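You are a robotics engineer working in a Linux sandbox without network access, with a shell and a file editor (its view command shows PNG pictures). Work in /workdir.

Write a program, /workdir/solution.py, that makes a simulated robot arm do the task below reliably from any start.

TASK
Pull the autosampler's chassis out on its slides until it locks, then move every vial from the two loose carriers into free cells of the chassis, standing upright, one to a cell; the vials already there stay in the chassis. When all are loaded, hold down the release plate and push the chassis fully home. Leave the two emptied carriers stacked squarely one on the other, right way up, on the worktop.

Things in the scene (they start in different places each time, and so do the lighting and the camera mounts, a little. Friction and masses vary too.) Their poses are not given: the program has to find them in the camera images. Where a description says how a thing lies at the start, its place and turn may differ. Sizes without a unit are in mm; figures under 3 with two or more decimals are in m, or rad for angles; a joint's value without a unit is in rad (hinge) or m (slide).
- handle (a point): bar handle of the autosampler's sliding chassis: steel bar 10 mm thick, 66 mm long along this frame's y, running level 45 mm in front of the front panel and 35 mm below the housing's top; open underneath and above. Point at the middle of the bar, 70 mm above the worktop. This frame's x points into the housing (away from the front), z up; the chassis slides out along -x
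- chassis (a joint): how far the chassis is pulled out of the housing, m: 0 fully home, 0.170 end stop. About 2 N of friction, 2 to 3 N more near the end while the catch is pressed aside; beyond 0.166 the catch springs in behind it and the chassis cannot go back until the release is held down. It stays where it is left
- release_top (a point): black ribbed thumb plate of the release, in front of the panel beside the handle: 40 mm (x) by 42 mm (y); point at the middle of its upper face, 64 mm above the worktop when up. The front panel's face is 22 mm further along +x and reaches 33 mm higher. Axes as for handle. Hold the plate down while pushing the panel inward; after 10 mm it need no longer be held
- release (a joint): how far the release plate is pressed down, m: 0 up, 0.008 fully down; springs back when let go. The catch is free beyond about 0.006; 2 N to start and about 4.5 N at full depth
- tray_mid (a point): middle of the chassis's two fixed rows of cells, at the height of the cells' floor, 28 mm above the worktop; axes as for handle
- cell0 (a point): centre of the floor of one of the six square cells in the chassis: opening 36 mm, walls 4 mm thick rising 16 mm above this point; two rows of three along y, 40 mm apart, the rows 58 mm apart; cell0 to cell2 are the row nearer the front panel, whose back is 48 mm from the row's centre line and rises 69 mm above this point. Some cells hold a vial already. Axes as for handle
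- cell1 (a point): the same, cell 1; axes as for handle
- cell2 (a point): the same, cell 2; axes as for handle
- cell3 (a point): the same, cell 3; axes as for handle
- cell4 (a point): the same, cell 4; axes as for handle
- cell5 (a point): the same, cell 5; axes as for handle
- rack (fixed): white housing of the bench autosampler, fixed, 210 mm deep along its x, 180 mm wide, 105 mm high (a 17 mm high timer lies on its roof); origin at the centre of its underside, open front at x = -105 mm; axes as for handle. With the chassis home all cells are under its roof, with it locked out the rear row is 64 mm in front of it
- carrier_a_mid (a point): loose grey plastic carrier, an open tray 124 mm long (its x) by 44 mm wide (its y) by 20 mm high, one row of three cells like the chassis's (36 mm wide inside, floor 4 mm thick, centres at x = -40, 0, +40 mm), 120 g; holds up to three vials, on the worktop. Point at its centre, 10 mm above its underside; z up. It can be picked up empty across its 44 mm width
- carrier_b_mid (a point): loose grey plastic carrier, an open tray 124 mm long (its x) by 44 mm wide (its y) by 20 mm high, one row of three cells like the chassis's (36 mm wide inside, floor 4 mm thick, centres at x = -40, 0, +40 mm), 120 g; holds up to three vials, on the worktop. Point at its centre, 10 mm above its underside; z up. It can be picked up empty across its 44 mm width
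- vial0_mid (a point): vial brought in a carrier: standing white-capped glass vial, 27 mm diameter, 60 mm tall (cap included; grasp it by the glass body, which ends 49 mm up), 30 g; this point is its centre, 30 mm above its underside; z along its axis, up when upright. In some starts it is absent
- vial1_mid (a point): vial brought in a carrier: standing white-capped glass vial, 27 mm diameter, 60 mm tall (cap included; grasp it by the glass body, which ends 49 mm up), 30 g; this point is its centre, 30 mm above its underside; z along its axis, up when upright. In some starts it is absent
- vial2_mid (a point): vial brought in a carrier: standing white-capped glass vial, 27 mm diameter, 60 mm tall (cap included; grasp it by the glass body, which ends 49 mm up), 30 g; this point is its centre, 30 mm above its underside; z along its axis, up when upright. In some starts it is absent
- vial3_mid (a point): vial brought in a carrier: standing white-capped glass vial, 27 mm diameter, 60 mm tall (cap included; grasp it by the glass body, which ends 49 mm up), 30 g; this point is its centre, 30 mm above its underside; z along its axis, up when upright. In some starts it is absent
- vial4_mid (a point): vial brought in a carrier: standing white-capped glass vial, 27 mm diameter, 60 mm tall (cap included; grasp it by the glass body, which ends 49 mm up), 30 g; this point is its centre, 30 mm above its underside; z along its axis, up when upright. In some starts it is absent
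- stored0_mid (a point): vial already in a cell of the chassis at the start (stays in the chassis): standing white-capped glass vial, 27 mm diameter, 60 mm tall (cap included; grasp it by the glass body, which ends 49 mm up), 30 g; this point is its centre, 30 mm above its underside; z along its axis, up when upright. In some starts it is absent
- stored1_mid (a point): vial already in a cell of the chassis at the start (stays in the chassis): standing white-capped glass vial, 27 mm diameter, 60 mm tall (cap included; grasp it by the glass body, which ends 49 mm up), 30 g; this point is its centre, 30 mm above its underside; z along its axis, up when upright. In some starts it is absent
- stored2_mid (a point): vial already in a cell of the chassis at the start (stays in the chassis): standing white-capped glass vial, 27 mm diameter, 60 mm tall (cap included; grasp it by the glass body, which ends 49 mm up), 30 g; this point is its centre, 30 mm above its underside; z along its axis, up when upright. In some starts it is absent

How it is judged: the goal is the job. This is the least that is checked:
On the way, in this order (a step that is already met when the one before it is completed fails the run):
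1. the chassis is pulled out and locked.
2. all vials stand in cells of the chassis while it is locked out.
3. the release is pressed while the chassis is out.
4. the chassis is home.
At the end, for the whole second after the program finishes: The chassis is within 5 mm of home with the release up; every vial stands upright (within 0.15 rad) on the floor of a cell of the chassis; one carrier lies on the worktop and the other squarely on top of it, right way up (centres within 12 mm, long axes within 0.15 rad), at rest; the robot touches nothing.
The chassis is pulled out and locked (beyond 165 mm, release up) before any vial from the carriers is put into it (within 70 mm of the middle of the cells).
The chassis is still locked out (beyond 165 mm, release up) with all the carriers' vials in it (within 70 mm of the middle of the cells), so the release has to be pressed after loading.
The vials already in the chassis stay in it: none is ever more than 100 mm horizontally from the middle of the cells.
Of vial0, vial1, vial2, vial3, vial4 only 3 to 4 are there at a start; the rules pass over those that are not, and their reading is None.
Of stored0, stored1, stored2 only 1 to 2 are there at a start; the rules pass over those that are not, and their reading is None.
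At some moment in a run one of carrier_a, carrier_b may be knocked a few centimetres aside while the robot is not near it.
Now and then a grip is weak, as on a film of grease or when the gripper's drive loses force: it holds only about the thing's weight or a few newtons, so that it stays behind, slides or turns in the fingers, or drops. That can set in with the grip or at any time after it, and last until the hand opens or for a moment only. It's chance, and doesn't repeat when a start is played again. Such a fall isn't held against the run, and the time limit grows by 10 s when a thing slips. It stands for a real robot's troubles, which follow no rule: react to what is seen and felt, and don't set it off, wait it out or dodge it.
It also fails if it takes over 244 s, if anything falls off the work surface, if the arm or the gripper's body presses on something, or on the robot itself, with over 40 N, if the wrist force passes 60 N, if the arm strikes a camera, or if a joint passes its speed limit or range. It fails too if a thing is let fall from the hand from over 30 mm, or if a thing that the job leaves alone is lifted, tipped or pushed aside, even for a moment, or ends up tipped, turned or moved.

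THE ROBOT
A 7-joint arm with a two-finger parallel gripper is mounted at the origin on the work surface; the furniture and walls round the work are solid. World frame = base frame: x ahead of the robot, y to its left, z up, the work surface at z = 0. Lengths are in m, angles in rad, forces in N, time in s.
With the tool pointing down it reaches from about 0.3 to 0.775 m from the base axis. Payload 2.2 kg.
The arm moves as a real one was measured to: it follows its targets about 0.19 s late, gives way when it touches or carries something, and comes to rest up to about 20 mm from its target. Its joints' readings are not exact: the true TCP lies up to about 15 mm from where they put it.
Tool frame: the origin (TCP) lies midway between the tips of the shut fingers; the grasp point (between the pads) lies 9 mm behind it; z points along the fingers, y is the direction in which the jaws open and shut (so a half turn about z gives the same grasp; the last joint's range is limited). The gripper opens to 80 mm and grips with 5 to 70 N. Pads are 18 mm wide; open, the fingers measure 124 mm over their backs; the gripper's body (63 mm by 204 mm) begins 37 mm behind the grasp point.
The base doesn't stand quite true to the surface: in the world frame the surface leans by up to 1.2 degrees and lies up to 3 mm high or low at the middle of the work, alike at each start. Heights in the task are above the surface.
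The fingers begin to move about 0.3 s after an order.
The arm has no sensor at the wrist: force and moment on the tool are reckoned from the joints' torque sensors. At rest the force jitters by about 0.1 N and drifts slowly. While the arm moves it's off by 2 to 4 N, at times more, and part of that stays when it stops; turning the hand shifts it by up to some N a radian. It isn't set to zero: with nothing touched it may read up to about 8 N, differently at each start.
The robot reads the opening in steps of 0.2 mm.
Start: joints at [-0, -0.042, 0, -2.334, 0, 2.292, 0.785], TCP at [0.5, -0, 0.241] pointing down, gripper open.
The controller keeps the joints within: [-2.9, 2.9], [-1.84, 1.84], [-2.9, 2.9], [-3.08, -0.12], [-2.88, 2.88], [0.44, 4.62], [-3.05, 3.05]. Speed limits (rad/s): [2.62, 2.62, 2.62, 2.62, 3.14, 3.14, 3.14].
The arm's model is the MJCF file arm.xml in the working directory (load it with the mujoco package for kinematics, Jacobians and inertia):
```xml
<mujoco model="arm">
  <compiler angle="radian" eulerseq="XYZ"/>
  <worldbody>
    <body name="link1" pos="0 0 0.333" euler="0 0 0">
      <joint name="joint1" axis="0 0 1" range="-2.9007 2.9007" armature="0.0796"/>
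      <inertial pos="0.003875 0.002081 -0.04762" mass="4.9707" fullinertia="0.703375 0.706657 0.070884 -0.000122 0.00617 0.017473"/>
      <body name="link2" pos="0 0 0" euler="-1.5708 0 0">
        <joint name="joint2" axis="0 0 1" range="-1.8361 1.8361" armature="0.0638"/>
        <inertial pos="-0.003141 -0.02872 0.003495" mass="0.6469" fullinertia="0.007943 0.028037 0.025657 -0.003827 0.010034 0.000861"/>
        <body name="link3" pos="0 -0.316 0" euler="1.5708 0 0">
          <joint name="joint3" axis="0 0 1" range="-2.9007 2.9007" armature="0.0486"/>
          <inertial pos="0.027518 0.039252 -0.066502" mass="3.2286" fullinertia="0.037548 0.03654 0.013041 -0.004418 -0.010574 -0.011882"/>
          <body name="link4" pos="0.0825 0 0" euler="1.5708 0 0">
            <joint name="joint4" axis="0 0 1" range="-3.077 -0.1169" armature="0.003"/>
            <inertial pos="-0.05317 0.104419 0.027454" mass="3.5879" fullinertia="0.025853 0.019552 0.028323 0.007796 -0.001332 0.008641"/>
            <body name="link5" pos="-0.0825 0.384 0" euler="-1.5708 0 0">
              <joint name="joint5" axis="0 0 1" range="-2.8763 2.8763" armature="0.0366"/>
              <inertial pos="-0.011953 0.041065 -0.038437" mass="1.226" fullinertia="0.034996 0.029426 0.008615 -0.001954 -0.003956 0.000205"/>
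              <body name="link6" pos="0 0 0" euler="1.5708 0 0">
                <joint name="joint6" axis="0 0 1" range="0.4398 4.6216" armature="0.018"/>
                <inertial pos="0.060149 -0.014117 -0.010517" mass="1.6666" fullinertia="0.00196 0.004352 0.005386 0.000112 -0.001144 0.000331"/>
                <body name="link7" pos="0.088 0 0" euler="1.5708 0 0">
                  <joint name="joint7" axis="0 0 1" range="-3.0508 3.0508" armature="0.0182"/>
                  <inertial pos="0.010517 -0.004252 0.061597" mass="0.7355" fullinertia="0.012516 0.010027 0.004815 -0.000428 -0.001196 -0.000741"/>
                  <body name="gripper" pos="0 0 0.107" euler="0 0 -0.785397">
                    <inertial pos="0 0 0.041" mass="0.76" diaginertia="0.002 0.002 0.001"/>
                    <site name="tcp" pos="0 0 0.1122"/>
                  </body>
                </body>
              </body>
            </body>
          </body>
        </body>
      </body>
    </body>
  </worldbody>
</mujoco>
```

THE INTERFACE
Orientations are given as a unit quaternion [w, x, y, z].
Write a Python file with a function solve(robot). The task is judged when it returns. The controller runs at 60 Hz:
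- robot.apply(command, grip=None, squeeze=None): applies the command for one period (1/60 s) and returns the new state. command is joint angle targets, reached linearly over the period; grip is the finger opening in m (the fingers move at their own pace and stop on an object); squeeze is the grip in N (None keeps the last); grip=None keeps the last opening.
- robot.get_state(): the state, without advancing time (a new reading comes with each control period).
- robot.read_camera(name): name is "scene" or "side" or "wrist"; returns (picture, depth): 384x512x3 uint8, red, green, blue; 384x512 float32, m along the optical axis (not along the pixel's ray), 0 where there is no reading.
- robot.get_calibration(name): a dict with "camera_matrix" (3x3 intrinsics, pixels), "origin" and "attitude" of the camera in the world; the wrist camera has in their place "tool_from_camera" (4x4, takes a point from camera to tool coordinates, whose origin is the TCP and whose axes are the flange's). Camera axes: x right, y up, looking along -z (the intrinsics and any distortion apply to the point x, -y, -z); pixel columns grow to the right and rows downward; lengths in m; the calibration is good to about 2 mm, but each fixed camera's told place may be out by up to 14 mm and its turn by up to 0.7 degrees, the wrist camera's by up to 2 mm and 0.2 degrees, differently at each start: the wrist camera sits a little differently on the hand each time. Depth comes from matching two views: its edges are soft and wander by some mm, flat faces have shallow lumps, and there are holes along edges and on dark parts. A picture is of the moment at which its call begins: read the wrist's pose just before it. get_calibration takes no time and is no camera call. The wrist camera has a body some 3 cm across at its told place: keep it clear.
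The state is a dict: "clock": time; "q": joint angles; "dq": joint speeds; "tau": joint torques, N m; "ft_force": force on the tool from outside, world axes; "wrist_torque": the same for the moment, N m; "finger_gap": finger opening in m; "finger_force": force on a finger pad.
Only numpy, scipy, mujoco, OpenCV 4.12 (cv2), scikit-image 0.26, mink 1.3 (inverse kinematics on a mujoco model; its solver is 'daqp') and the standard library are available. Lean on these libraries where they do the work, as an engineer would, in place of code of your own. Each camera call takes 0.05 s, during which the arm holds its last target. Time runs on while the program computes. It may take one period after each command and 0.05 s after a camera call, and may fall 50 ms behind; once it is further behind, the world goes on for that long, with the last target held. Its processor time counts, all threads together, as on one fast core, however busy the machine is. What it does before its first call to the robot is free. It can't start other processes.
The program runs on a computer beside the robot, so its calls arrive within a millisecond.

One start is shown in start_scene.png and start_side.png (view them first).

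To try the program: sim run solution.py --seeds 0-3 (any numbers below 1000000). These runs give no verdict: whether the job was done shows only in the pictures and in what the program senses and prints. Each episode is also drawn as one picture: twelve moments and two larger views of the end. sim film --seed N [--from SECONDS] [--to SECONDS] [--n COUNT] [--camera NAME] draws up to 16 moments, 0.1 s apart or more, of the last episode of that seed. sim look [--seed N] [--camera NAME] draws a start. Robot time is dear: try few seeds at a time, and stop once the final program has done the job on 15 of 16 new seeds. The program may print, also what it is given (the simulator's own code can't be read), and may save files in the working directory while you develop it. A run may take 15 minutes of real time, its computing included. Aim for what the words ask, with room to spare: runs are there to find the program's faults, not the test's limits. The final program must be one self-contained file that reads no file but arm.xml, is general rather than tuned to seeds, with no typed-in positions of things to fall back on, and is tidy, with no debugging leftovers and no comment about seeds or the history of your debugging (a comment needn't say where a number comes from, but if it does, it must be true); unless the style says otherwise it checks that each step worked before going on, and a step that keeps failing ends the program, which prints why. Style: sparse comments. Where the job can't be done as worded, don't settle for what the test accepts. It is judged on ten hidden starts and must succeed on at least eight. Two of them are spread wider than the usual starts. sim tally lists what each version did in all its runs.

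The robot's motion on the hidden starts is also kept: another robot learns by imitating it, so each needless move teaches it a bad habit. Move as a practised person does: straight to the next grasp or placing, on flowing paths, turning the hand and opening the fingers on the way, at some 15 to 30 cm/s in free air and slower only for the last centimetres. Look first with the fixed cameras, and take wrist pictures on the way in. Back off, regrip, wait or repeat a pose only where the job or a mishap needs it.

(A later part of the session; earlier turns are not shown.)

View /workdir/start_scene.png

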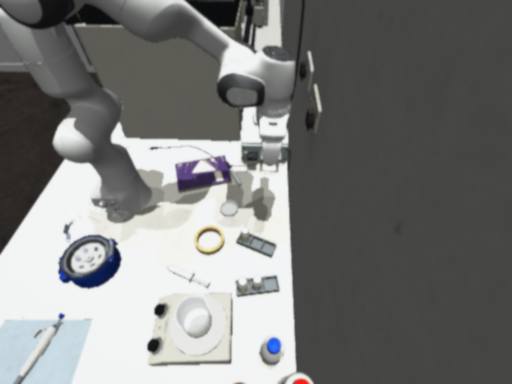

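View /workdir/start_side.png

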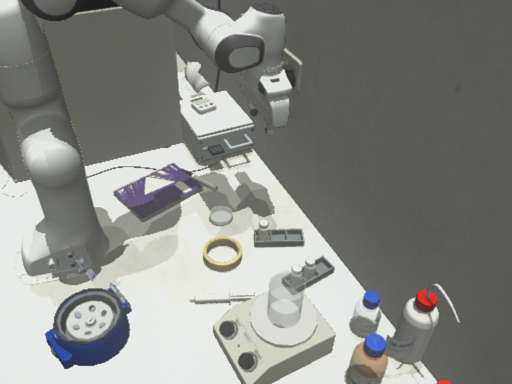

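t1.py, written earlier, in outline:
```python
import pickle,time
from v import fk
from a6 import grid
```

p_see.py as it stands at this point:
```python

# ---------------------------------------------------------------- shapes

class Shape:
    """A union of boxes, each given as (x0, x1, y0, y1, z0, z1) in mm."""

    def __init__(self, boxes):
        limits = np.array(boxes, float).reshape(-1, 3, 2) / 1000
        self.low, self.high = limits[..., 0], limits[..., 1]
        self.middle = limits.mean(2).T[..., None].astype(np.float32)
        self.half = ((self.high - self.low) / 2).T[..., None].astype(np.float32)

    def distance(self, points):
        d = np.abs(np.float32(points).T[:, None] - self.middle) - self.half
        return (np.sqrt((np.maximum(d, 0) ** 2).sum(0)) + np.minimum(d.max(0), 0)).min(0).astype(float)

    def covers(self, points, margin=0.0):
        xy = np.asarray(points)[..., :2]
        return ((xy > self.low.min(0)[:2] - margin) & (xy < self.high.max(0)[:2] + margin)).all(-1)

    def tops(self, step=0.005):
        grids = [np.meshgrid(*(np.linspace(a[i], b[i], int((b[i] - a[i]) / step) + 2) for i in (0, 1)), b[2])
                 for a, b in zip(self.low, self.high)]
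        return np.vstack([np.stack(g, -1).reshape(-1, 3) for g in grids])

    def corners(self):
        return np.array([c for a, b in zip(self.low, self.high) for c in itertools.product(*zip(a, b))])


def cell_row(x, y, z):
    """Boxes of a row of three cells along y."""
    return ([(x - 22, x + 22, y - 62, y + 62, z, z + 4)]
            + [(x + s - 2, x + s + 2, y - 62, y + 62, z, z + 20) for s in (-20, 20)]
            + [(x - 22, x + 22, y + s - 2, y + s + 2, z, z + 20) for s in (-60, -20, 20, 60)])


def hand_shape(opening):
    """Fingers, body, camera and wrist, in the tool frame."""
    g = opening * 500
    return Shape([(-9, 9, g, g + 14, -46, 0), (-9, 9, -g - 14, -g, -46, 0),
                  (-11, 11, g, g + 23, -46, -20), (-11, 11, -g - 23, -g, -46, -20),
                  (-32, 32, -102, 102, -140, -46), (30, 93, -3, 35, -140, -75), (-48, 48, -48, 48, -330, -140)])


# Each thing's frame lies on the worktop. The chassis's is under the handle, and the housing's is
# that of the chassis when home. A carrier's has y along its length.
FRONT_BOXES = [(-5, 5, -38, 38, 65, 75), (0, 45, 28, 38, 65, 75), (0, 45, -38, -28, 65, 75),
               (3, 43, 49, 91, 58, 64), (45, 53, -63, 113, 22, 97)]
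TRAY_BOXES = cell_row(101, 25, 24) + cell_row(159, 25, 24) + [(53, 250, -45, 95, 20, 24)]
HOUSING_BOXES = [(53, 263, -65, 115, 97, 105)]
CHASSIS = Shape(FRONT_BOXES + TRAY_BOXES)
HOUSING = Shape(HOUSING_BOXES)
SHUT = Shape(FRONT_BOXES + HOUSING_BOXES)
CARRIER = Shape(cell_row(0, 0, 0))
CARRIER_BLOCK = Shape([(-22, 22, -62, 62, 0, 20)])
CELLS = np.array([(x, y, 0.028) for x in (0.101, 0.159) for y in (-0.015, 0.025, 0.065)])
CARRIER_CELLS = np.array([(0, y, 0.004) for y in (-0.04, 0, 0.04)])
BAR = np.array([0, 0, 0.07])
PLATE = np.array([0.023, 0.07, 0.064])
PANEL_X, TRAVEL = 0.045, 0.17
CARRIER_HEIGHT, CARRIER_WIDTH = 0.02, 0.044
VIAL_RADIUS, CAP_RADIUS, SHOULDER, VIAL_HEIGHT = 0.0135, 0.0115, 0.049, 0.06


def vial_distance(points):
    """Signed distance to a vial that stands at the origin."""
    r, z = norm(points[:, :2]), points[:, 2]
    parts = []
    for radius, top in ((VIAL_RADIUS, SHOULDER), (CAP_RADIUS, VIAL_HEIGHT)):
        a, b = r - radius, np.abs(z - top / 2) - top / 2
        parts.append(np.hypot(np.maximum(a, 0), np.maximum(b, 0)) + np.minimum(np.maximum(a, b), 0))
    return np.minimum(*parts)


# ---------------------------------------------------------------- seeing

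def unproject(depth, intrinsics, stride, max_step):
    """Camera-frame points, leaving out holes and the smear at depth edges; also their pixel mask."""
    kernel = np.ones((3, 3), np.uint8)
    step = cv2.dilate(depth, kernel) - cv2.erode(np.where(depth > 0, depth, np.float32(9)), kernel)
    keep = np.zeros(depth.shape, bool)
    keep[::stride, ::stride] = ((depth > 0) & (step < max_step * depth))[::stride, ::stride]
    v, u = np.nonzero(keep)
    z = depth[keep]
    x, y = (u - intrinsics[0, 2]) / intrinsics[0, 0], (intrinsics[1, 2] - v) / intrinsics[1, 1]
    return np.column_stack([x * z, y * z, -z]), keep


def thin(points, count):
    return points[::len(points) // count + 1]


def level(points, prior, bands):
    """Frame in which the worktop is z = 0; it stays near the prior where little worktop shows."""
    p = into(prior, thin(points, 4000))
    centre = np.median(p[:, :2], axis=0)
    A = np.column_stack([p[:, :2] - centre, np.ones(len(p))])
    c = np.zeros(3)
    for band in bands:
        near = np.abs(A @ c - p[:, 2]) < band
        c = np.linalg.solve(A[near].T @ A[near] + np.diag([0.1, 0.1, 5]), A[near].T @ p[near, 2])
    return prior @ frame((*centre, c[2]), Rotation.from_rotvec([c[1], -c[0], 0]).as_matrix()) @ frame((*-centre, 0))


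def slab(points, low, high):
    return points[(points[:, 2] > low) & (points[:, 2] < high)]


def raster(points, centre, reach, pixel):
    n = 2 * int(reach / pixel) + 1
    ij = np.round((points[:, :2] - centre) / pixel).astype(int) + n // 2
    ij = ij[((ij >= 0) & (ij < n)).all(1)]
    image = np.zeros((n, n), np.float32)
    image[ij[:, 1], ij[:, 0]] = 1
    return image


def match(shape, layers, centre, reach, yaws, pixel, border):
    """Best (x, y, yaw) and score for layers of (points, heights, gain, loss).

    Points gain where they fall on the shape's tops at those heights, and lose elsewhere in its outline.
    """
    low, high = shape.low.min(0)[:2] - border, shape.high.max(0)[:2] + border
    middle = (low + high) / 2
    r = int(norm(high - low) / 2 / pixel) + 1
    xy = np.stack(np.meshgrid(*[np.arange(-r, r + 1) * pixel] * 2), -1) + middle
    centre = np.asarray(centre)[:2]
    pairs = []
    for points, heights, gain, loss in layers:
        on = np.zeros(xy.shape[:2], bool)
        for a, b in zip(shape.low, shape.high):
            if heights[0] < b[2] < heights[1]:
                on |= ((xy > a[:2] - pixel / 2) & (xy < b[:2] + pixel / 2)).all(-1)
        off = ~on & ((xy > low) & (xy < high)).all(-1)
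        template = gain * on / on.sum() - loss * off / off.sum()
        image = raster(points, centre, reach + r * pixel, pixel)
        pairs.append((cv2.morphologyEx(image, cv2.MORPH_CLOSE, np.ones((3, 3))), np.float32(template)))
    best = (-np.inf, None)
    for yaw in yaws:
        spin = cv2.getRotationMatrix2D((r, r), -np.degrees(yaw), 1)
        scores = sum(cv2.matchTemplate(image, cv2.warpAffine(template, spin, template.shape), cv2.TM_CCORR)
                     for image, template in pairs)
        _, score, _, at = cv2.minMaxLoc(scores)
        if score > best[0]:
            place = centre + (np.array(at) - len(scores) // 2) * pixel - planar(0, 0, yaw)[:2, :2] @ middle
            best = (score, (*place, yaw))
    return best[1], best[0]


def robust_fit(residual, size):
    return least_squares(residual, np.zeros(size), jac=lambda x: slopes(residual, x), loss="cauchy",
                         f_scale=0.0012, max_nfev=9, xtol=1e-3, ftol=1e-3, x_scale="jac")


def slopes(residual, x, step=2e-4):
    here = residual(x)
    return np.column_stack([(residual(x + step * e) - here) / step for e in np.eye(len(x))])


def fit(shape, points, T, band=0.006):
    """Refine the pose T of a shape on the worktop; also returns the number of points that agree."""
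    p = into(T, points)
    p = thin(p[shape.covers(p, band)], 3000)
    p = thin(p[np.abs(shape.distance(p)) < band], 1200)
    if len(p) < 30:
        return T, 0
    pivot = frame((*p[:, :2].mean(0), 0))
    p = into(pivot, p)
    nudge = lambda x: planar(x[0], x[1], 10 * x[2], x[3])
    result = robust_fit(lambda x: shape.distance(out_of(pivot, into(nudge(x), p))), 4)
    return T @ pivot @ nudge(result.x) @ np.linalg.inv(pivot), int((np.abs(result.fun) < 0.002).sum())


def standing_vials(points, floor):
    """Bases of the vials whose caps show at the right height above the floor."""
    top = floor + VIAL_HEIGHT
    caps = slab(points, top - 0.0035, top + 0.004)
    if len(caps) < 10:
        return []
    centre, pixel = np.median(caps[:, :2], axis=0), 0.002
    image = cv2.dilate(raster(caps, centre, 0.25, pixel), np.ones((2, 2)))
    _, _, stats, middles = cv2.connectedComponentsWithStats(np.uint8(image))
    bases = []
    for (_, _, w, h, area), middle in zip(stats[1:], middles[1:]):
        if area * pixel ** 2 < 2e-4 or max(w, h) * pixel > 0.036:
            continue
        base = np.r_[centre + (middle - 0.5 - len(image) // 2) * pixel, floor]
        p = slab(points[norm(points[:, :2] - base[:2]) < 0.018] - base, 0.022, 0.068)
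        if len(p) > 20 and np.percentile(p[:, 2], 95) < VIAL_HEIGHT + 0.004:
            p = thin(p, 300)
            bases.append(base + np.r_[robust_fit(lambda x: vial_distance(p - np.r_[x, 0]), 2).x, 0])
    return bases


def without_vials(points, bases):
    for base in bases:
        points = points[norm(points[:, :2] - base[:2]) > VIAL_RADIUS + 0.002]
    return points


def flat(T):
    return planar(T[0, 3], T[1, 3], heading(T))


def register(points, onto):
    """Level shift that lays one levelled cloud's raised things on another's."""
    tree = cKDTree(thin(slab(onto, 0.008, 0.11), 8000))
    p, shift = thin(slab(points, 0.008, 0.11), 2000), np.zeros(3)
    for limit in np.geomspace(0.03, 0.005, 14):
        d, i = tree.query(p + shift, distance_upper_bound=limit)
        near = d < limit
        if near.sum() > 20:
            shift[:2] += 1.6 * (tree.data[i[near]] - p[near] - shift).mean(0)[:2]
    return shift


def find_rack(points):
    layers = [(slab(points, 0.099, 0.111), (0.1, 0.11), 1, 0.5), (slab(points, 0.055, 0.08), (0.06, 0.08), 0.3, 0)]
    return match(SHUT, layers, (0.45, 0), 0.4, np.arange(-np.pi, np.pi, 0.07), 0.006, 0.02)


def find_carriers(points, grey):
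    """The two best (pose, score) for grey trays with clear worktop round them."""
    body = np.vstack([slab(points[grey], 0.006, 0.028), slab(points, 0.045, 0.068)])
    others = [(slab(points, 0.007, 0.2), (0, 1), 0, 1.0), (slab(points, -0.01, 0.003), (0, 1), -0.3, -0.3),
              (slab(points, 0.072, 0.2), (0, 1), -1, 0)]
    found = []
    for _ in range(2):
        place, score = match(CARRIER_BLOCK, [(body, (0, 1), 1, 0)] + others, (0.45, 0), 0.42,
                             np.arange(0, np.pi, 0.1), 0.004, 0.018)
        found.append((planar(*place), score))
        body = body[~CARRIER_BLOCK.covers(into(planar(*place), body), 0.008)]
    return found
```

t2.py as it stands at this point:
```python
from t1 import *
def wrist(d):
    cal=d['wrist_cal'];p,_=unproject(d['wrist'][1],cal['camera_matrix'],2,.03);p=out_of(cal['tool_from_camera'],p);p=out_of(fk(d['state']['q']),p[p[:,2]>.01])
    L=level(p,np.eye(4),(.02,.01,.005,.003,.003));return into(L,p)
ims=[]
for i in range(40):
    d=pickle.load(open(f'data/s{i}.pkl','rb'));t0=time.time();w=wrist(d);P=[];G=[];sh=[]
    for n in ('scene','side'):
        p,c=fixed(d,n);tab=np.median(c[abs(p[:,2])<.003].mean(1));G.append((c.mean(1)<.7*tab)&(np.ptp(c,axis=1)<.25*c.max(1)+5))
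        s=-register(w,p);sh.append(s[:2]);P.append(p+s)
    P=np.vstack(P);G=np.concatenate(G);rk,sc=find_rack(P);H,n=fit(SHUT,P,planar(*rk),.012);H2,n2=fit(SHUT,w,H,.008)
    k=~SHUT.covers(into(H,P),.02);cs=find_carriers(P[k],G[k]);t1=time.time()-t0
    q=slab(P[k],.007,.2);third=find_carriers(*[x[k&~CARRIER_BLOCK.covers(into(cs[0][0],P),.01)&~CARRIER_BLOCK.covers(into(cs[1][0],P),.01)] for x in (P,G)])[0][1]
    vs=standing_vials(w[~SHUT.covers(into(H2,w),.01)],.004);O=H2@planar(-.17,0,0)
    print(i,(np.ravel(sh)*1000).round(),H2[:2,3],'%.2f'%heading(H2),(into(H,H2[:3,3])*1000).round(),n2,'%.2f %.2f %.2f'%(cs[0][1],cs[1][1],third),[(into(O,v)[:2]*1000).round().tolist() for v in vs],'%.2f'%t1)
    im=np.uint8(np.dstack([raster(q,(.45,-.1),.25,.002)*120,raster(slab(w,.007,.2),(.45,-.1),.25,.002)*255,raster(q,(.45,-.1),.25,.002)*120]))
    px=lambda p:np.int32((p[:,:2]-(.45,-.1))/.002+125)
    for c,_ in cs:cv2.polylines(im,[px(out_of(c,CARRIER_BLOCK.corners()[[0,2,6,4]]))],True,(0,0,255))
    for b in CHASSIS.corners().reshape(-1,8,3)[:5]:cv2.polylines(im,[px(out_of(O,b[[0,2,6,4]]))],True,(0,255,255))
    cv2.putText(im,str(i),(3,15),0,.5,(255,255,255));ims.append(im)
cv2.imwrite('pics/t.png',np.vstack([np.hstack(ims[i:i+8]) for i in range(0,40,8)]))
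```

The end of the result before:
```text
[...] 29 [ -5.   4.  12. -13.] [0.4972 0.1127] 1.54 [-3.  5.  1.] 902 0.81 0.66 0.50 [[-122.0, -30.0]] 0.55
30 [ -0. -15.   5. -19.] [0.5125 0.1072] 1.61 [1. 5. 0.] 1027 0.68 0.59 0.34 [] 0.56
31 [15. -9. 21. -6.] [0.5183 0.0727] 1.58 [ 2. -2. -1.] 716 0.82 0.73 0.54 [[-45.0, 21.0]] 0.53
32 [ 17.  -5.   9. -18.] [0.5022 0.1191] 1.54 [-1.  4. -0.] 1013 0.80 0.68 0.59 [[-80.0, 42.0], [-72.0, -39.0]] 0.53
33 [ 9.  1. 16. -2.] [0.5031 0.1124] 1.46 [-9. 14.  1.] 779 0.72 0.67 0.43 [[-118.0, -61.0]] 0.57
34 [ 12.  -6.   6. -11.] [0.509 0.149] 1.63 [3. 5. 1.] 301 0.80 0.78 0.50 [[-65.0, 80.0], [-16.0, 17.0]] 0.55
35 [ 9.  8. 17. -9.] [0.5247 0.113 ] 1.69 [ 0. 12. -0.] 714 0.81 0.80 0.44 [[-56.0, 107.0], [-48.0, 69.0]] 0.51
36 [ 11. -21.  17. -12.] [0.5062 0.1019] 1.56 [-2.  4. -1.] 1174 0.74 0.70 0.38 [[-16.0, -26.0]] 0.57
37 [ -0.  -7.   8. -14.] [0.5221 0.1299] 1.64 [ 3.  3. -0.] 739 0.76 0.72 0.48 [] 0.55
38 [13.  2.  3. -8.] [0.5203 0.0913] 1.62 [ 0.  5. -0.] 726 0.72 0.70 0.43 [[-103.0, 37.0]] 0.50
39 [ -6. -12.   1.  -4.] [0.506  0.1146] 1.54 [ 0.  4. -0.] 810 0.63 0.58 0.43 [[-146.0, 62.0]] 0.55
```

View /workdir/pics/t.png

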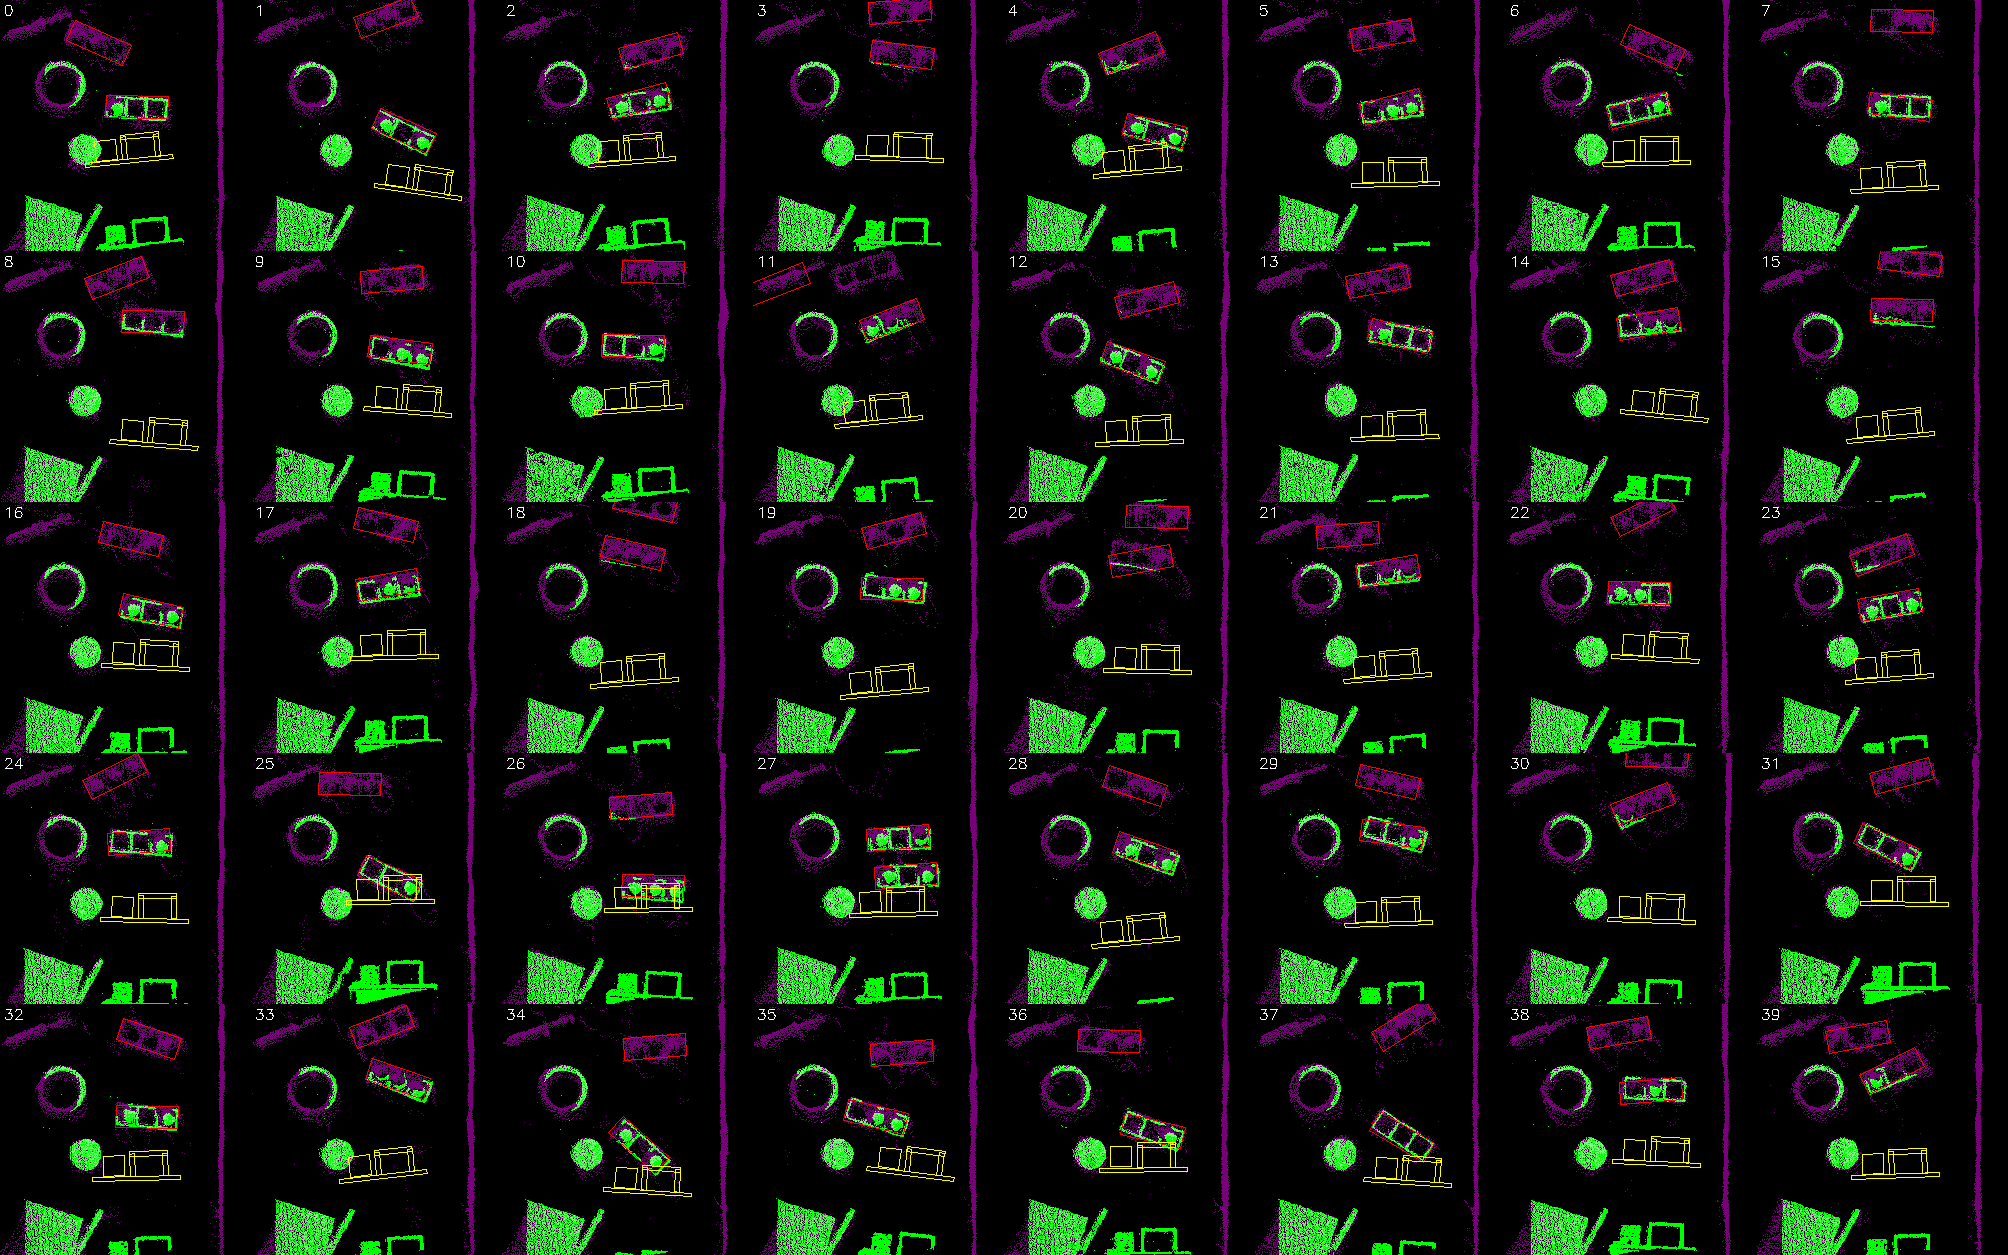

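```bash
cd /workdir; python - <<'E'
s=open('p_see.py').read()
s=s.replace("def match(shape, layers,","def match(layers,").replace("of (points, heights, gain, loss)","of (points, shape, heights, gain, loss)").replace('''    low, high = shape.low.min(0)[:2] - border, shape.high.max(0)[:2] + border''','''    outline = layers[0][1]
    low, high = outline.low.min(0)[:2] - border, outline.high.max(0)[:2] + border''').replace("for points, heights, gain, loss in","for points, shape, heights, gain, loss in")
s=s[:s.index("def find_rack")]+'''def find_rack(points):
    layers = [(slab(points, 0.099, 0.111), SHUT, (0.1, 0.11), 1, 0.5),
              (slab(points, 0.055, 0.08), SHUT, (0.06, 0.08), 0.3, 0)]
    place, score = match(layers, (0.45, 0), 0.4, np.arange(-np.pi, np.pi, 0.07), 0.006, 0.02)
    return fit(SHUT, points, planar(*place), 0.012)[0], score


def find_carriers(points, grey, centre, reach):
    """The two best (pose, score) in a fixed cameras' cloud for grey trays with clear worktop round them."""
    anywhere, rim = (0, 1), (0.015, 0.025)
    free = np.ones(len(points), bool)
    found = []
    for _ in range(2):
        body = np.vstack([slab(points[grey & free], 0.004, 0.028), slab(points[free], 0.045, 0.068)])
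        layers = [(body, CARRIER_BLOCK, anywhere, 0.5, 0),
                  (slab(points[free], 0.009, 0.028), CARRIER, rim, 0.7, 0),
                  (slab(points, 0.007, 0.2), CARRIER_BLOCK, anywhere, 0, 0.7),
                  (slab(points, 0.072, 0.2), CARRIER_BLOCK, anywhere, -1, 0)]
        place, score = match(layers, centre, reach, np.arange(0, np.pi, 0.1), 0.004, 0.016)
        found.append((planar(*place), score))
        free &= ~CARRIER_BLOCK.covers(into(planar(*place), points), 0.008)
    return found


def find_caps(points):
    """Rough bases of the vials that stand on the worktop or in carriers, in a fixed cameras' cloud."""
    caps, bases = slab(points, 0.05, 0.072), []
    while len(caps) >= 14:
        crowd = cKDTree(caps[:, :2]).query_ball_point(caps[:, :2], 0.012, return_length=True)
        if crowd.max() < 14:
            break
        near = caps[norm(caps[:, :2] - caps[crowd.argmax(), :2]) < 0.016]
        bases.append(np.r_[near[near[:, 2] >= np.median(near[:, 2]), :2].mean(0), 0.004])
        caps = caps[norm(caps[:, :2] - bases[-1][:2]) > 0.023]
        LAST.append(crowd.max())
    return bases
LAST=[]

def mount_error(p, gap):
    """Offset of the open fingers, as seen in tool-frame points, from where they are."""
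    x, y, z = p[p[:, 2] < 0.004].T
    across = np.abs(y) - gap / 2
    pads = (z > -0.014) & (z < -0.004)
    left, right = pads & (y > 0), pads & (y < 0)
    face = pads & (across > 0.004) & (across < 0.009)
    if min(left.sum(), right.sum(), face.sum()) < 30:
        return np.zeros(3)
    dx = np.median(x[face]) - 0.0087
    dy = (np.percentile(y[left], 3) + np.percentile(y[right], 97)) / 2
    ledge = (z < -0.014) & (x - dx < 0.006) & (across > 0.002) & (across < 0.007)
    dz = np.median(z[ledge]) + 0.018 if ledge.sum() > 10 else 0.0
    return np.clip([dx, dy, dz], -0.004, 0.004)

'''
open('p_see.py','w').write(s)
E
cat > t2.py <<'E'
from t1 import *
def wrist(d):
    cal=d['wrist_cal'];p,_=unproject(d['wrist'][1],cal['camera_matrix'],1,.03);p=out_of(cal['tool_from_camera'],p);e=mount_error(p,.08);p=thin(p,50000)-e;p=out_of(fk(d['state']['q']),p[p[:,2]>.01])
    L=level(p,np.eye(4),(.02,.01,.005,.003,.003));return into(L,p),e,out_of(L,[.45,0,0])[2]
ims=[];E=[]
for i in range(40):
    d=pickle.load(open(f'data/s{i}.pkl','rb'));t0=time.time();w,e,z=wrist(d);P=[];G=[];sh=[];E.append([*e,z])
    for n in ('scene','side'):
        p,c=fixed(d,n);tab=np.median(c[abs(p[:,2])<.003].mean(1));G.append((c.mean(1)<.75*tab)&(np.ptp(c,axis=1)<.25*c.max(1)+5))
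        s=-register(w,p);sh.append(s[:2]);P.append(p+s)
    P=np.vstack(P);G=np.concatenate(G);H,sc=find_rack(P);H2,n2=fit(SHUT,w,H,.008)
    k=~SHUT.covers(into(H,P),.02);cs=find_carriers(P[k],G[k],(.45,0),.42);t1=time.time()-t0
    inc=lambda m:CARRIER_BLOCK.covers(into(cs[0][0],P),m)|CARRIER_BLOCK.covers(into(cs[1][0],P),m)
    q=slab(P[k],.007,.2);third=find_carriers(*[x[k&~inc(.01)] for x in (P,G)],(.45,0),.42)[0][1]
    vs=standing_vials(w[~SHUT.covers(into(H2,w),.01)],.004);LAST.clear();caps=find_caps(P[inc(.025)])
    print(i,(e*1000).round(1),'%.1f'%(z*1000),'%.2f | %.2f %.2f %.2f'%(sc,cs[0][1],cs[1][1],third),np.array(LAST),[round(min(norm(v-c) for c in caps)*1000) for v in vs],'%.2f'%t1)
    im=np.uint8(np.dstack([raster(q,(.45,-.17),.25,.002)*120,raster(slab(w,.007,.2),(.45,-.17),.25,.002)*255,raster(q,(.45,-.17),.25,.002)*120]))
    px=lambda p:np.int32((p[:,:2]-(.45,-.17))/.002+125)
    for c,_ in cs:cv2.polylines(im,[px(out_of(c,CARRIER_BLOCK.corners()[[0,2,6,4]]))],True,(0,0,255))
    for c in caps:cv2.circle(im,tuple(map(int,px(c[None])[0])),7,(0,255,255))
    cv2.putText(im,str(i),(3,15),0,.5,(255,255,255));ims.append(im)
print(np.mean(E,0)*1000,np.std(E,0)*1000)
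cv2.imwrite('pics/t.png',np.vstack([np.hstack(ims[i:i+8]) for i in range(0,40,8)]))
E
OMP_NUM_THREADS=1 python t2.py
```

View /workdir/pics/t.png

```text
0 [-1.2  2.1 -1.3] 4.4 1.05 | 0.83 0.78 0.64 [100  97  64] [4] 0.41
1 [-0.7  0.1 -1.2] 4.7 0.99 | 0.85 0.84 0.67 [110  89  54  44] [3, 4] 0.38
2 [-1.8  1.6 -0.3] 3.6 1.05 | 0.85 0.82 0.57 [88 85 75 75] [4, 2] 0.40
3 [ 0.1  1.5 -1.5] 4.4 0.98 | 0.89 0.87 0.49 [96 95 86 60] [] 0.41
4 [-0.3  1.2  1.4] 2.8 1.02 | 0.86 0.80 0.65 [76 68 52] [4, 3] 0.40
5 [1.2 1.9 0.2] 4.4 1.00 | 0.87 0.84 0.61 [98 95 71 70] [1, 3] 0.40
6 [-0.1  2.1 -1.9] 4.2 0.99 | 0.90 0.76 0.64 [76 62 53] [7] 0.40
7 [-0.   0.8 -1.4] 4.7 1.02 | 0.87 0.80 0.70 [100  97  69] [4] 0.36
8 [-0.7  0.7 -1. ] 3.8 1.00 | 0.89 0.77 0.74 [106  97  89] [] 0.41
9 [-0.1  2.2 -1.2] 4.7 1.00 | 0.83 0.82 0.77 [82 70 65] [7, 6] 0.43
10 [-1.4  0.1  0.3] 3.9 1.01 | 0.89 0.81 0.79 [80] [5] 0.42
11 [-2.   1.8  0.1] 3.8 1.07 | 0.89 0.89 0.75 [90 77 54] [1] 0.40
12 [ 0.2  1.2 -1.6] 3.5 1.00 | 0.84 0.77 0.76 [101  95  71  64] [1, 5] 0.41
13 [-0.3  2.3 -1.4] 4.2 1.03 | 0.88 0.84 0.61 [90 84 72] [5] 0.40
14 [-1.2  2.  -0.8] 3.8 1.03 | 0.88 0.80 0.79 [104  87  75  72] [] 0.40
15 [ 0.6 -0.3 -2.3] 5.5 1.02 | 0.92 0.81 0.69 [92 83 74 72] [] 0.40
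16 [-0.7  1.  -2.2] 5.1 1.03 | 0.85 0.75 0.63 [91 91 71 47] [3, 5] 0.42
17 [ 1.4  1.  -2.1] 5.2 1.03 | 0.83 0.78 0.65 [97 79 72 53] [4, 6] 0.41
18 [-1.1  1.6 -2.1] 4.4 1.05 | 0.95 0.75 0.62 [92 87 78] [] 0.38
19 [-1.   0.2 -0.4] 3.0 1.03 | 0.86 0.82 0.71 [120 102  81  70] [1, 1] 0.39
20 [ 0.   1.4 -1.2] 3.8 1.05 | 0.89 0.82 0.60 [100  97  88] [] 0.42
21 [ 0.6  1.4 -1.3] 4.8 1.05 | 0.83 0.80 0.71 [96 76 75 58] [] 0.40
22 [-1.   1.6 -0.2] 4.4 1.05 | 0.93 0.85 0.74 [116  80  74  59] [4, 5] 0.39
23 [ 0.1  1.7 -2.8] 5.7 1.00 | 0.88 0.87 0.74 [95 83 57] [5, 2] 0.39
24 [ 1.2 -0.1  0.1] 4.2 1.01 | 0.90 0.79 0.59 [102 100  94  72] [4] 0.42
25 [-1.   0.3 -1.1] 4.6 1.05 | 0.89 0.76 0.75 [68] [5] 0.41
26 [-1.5  1.1 -1.5] 4.6 1.03 | 0.83 0.83 0.60 [93 60 58 53] [5, 7, 5] 0.38
27 [-0.1  2.4 -0. ] 4.7 1.00 | 0.86 0.81 0.72 [64 60 56 54] [3, 5, 4] 0.43
28 [ 0.7  0.6 -0.1] 4.3 1.03 | 0.81 0.78 0.73 [95 79 79 53] [2, 2] 0.40
29 [-1.2  1.7 -1.6] 4.0 1.03 | 0.88 0.74 0.74 [76] [3] 0.39
30 [-1.2  1.5 -0.1] 4.5 1.04 | 0.86 0.80 0.54 [89 83 76] [] 0.42
31 [ 0.6  2.7 -0.3] 3.0 1.05 | 0.85 0.80 0.80 [99 86 79 75] [6] 0.42
32 [ 0.1  1.2 -1.5] 4.2 1.03 | 0.88 0.81 0.78 [70 70 69] [3, 4] 0.40
33 [ 1.5  1.5 -0.2] 3.9 1.00 | 0.86 0.74 0.73 [107] [154] 0.40
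34 [-1.4  0.6 -1. ] 3.8 1.02 | 0.89 0.82 0.77 [89 79 58 58] [4, 4] 0.39
35 [-1.5  1.7  0.7] 3.8 1.01 | 0.86 0.84 0.59 [82 76 67 60] [2, 2] 0.42
36 [ 0.2  2.1 -0. ] 5.1 1.07 | 0.85 0.78 0.61 [108  91  60] [5] 0.40
37 [-0.8  0.8  0.5] 4.0 1.05 | 0.95 0.76 0.76 [] [] 0.42
38 [-1.1  1.7 -1.2] 4.1 1.01 | 0.90 0.84 0.53 [97 87 63] [4] 0.42
39 [ 0.8  2.4 -0.6] 4.7 1.01 | 0.79 0.75 0.71 [114  97  80] [2] 0.40
[-0.3518  1.3363 -0.8562  4.2594] [0.9232 0.7389 0.9069 0.6258]
```

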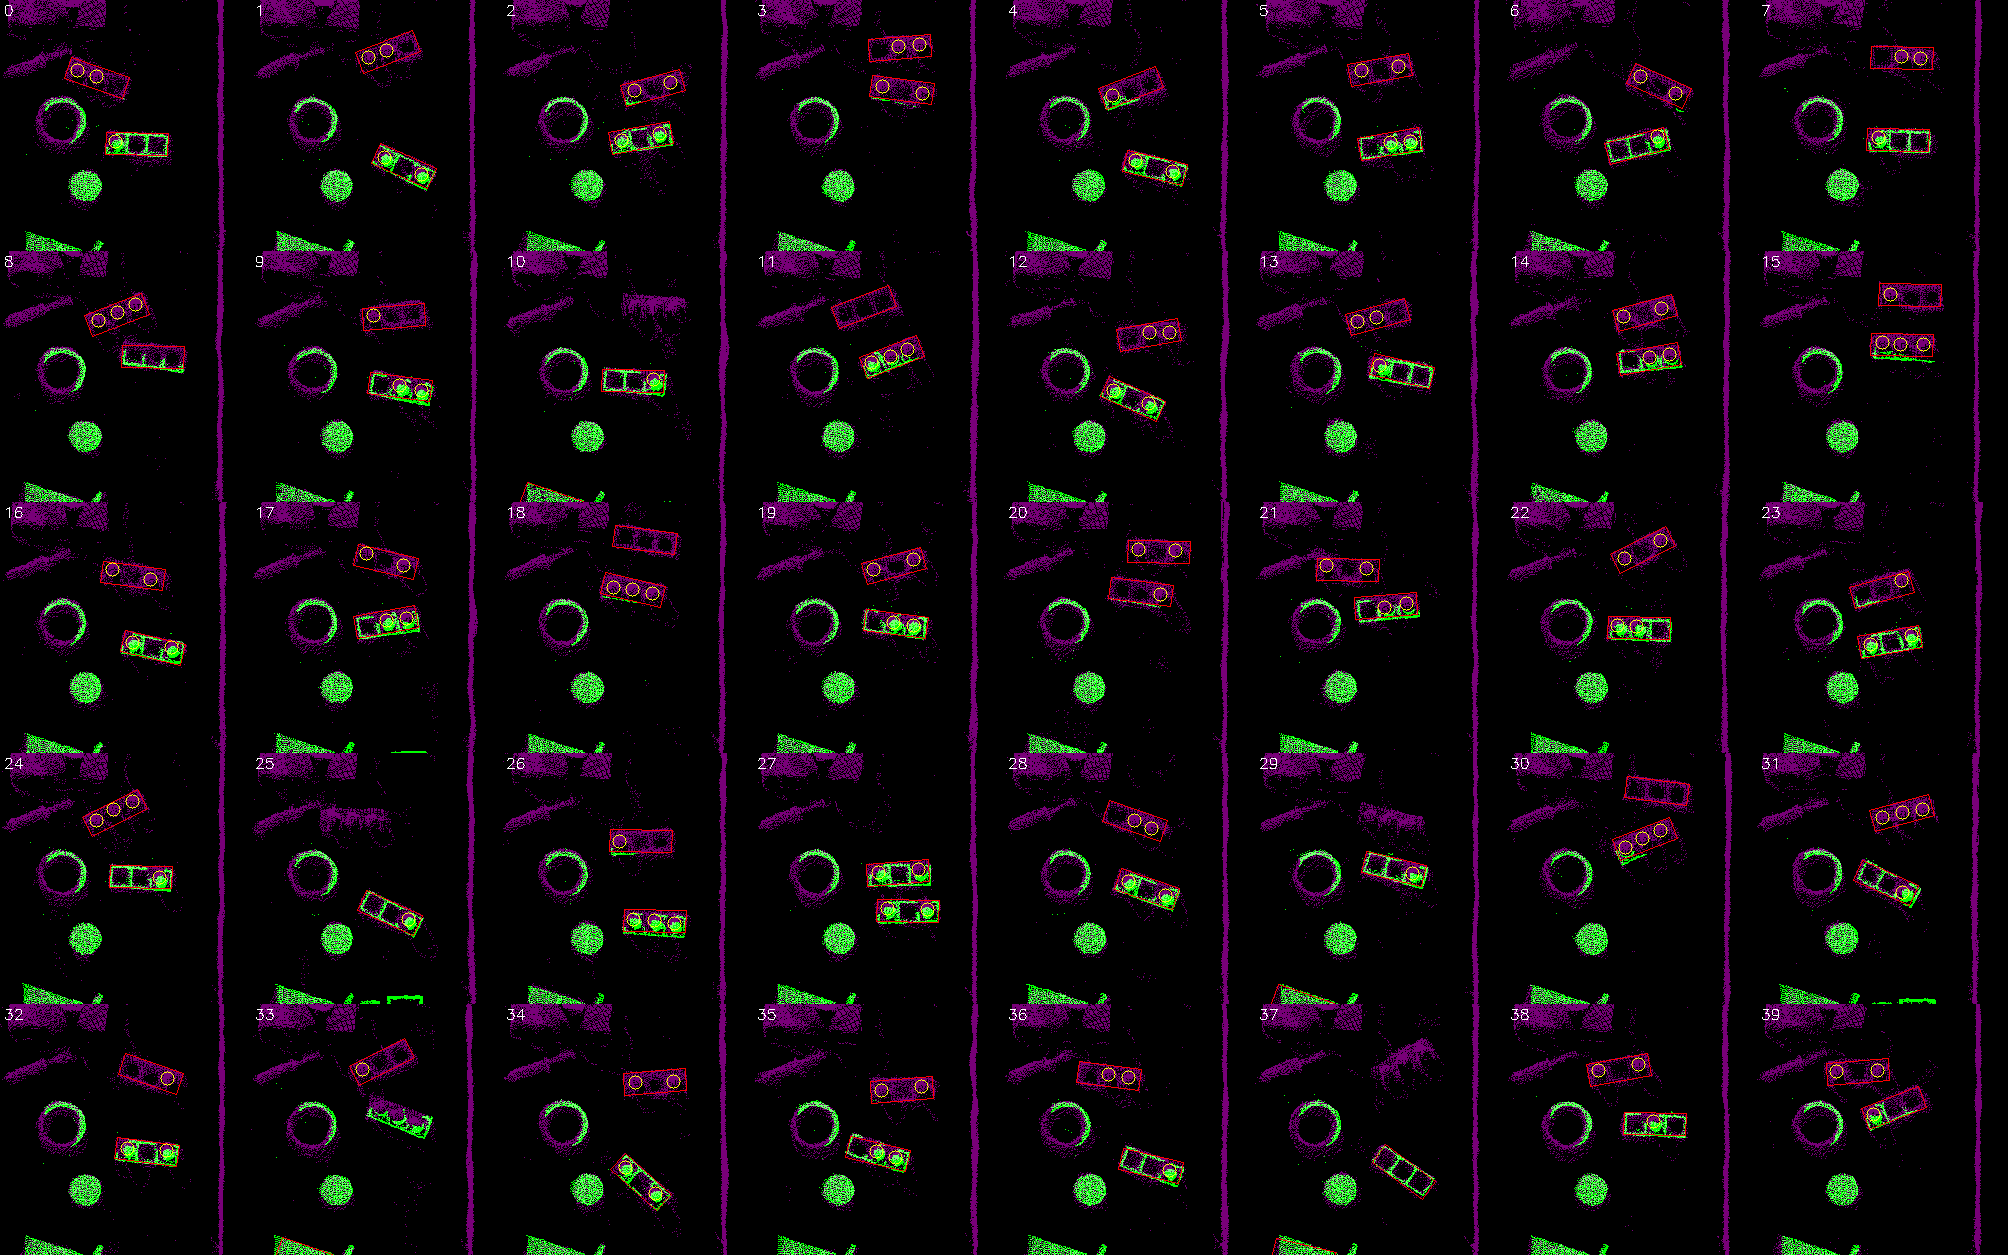

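```bash
cd /workdir; python - <<'E'
s=open('p_see.py').read()
a=s.index("def find_carriers");b=s.index("def find_caps")
s=s[:a]+'''def likeness(points, T):
    """How well a fixed cameras' cloud shows a carrier at T, with or without vials, and nothing else there."""
    p = into(T, slab(points, 0.007, 0.2))
    p = thin(p[CARRIER.covers(p, 0.014)], 800)
    if len(p) < 30:
        return 0.0
    off = np.min([CARRIER.distance(p)] + [vial_distance(p - cell) - 0.002 for cell in CARRIER_CELLS], axis=0)
    outline = CARRIER.tops(0.008)
    outline = outline[outline[:, 2] > 0.01, :2]
    shown = cKDTree(p[:, :2]).query(outline)[0] < 0.006
    return np.mean(off < 0.006) ** 2 * shown.mean()


def find_carriers(points, grey, centre, reach, tries):
    """The two likeliest (pose, score) among the grey, tray-sized things in a fixed cameras' cloud."""
    body = np.vstack([slab(points[grey], 0.005, 0.028), slab(points, 0.045, 0.068)])
    rims = slab(points, 0.009, 0.068)
    anywhere, found = (0, 1), []
    for _ in range(tries):
        layers = [(body, CARRIER_BLOCK, anywhere, 0.5, 0), (rims, CARRIER, (0.015, 0.025), 0.6, 0),
                  (slab(points, 0.007, 0.2), CARRIER_BLOCK, anywhere, 0, 1.0)]
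        T = planar(*match(layers, centre, reach, np.arange(0, np.pi, 0.1), 0.004, 0.016)[0])
        found.append((T, likeness(points, T)))
        body, rims = (p[~CARRIER.covers(into(T, p), 0.008)] for p in (body, rims))
    LAST2[:]=[f[1] for f in found]
    return sorted(found, key=lambda f: -f[1])[:2]
LAST2=[]

'''+s[b:]
s=s.replace("+ 0.018 if ledge","+ 0.0184 if ledge")
open('p_see.py','w').write(s)
s=open('t2.py').read()
s=s.replace("(.45,0),.42);t1","(.45,0),.42,5);t1").replace(";third=find_carriers(*[x[k&~inc(.01)] for x in (P,G)],(.45,0),.42)[0][1]","").replace("""(e*1000).round(1),'%.1f'%(z*1000),'%.2f | %.2f %.2f %.2f'%(sc,cs[0][1],cs[1][1],third)""","np.round(LAST2,2)")
open('t2.py','w').write(s)
E
OMP_NUM_THREADS=1 python t2.py
```

```text
0 [0.85 0.87 0.16 0.02 0.58] [100  97  64] [4] 0.49
1 [0.86 0.84 0.54 0.18 0.51] [110  89  54  44] [3, 4] 0.47
2 [0.9  0.89 0.56 0.03 0.55] [88 85 75 75] [4, 2] 0.47
3 [0.89 0.96 0.02 0.16 0.12] [96 95 86 60] [] 0.47
4 [0.88 0.87 0.67 0.02 0.69] [76 68 52] [4, 3] 0.46
5 [0.91 0.89 0.02 0.65 0.16] [98 95 71 70] [1, 4] 0.45
6 [0.92 0.86 0.67 0.16 0.01] [76 62 53] [7] 0.48
7 [0.87 0.86 0.02 0.67 0.65] [100  97  69] [4] 0.50
8 [0.84 0.89 0.66 0.02 0.62] [106  96  89] [] 0.49
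9 [0.87 0.8  0.67 0.02 0.15] [82 70 65] [7, 6] 0.52
10 [0.88 0.89 0.71 0.03 0.54] [124 115  81  80] [5] 0.52
11 [0.93 0.86 0.67 0.51 0.47] [90 77 54] [1] 0.51
12 [0.9  0.89 0.7  0.02 0.63] [101  95  71  64] [1, 5] 0.46
13 [0.88 0.84 0.02 0.61 0.7 ] [90 84 72] [5] 0.47
14 [0.92 0.91 0.68 0.64 0.03] [104  87  75  72] [] 0.48
15 [0.92 0.85 0.64 0.02 0.02] [92 83 74 72] [] 0.46
16 [0.82 0.84 0.02 0.58 0.17] [91 91 71 47] [3, 5] 0.47
17 [0.85 0.79 0.67 0.02 0.15] [97 79 72 53] [5, 6] 0.45
18 [0.94 0.83 0.02 0.6  0.16] [92 87 78] [] 0.47
19 [0.88 0.87 0.61 0.02 0.15] [120 102  81  70] [1, 1] 0.46
20 [0.94 0.83 0.02 0.62 0.28] [100  97  88] [] 0.47
21 [0.88 0.79 0.56 0.02 0.14] [96 76 75 58] [] 0.47
22 [0.93 0.9  0.72 0.02 0.44] [116  80  74  59] [4, 5] 0.47
23 [0.96 0.92 0.69 0.02 0.16] [95 83 57] [4, 2] 0.47
24 [0.88 0.91 0.49 0.02 0.67] [102 100  94  72] [4] 0.48
25 [0.88 0.81 0.61 0.02 0.18] [105  89  86  68] [4] 0.50
26 [0.85 0.91 0.63 0.02 0.16] [93 60 58 53] [5, 7, 5] 0.46
27 [0.87 0.87 0.65 0.02 0.02] [64 60 56 54] [3, 5, 4] 0.48
28 [0.87 0.83 0.68 0.01 0.19] [95 79 77 53] [2, 3] 0.48
29 [0.87 0.79 0.69 0.02 0.01] [112  92  86  76] [3] 0.50
30 [0.9  0.87 0.02 0.14 0.65] [89 83 76] [] 0.48
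31 [0.84 0.86 0.75 0.69 0.02] [99 86 79 75] [6] 0.47
32 [0.9  0.85 0.7  0.02 0.17] [70 70 69] [3, 4] 0.49
33 [0.87 0.84 0.7  0.02 0.65] [107  81  69  69] [4] 0.47
34 [0.92 0.84 0.67 0.51 0.17] [89 79 58 58] [4, 4] 0.46
35 [0.84 0.91 0.02 0.44 0.16] [82 76 67 60] [2, 2] 0.47
36 [0.87 0.88 0.02 0.62 0.65] [108  91  60] [5] 0.47
37 [0.89 0.85 0.69 0.02 0.36] [114 101  80] [] 0.47
38 [0.9  0.9  0.02 0.46 0.09] [97 87 63] [4] 0.49
39 [0.88 0.82 0.68 0.02 0.18] [114  97  80] [2] 0.48
[-0.3518  1.3363 -0.4562  4.6586] [0.9232 0.7389 0.9069 0.6258]
```

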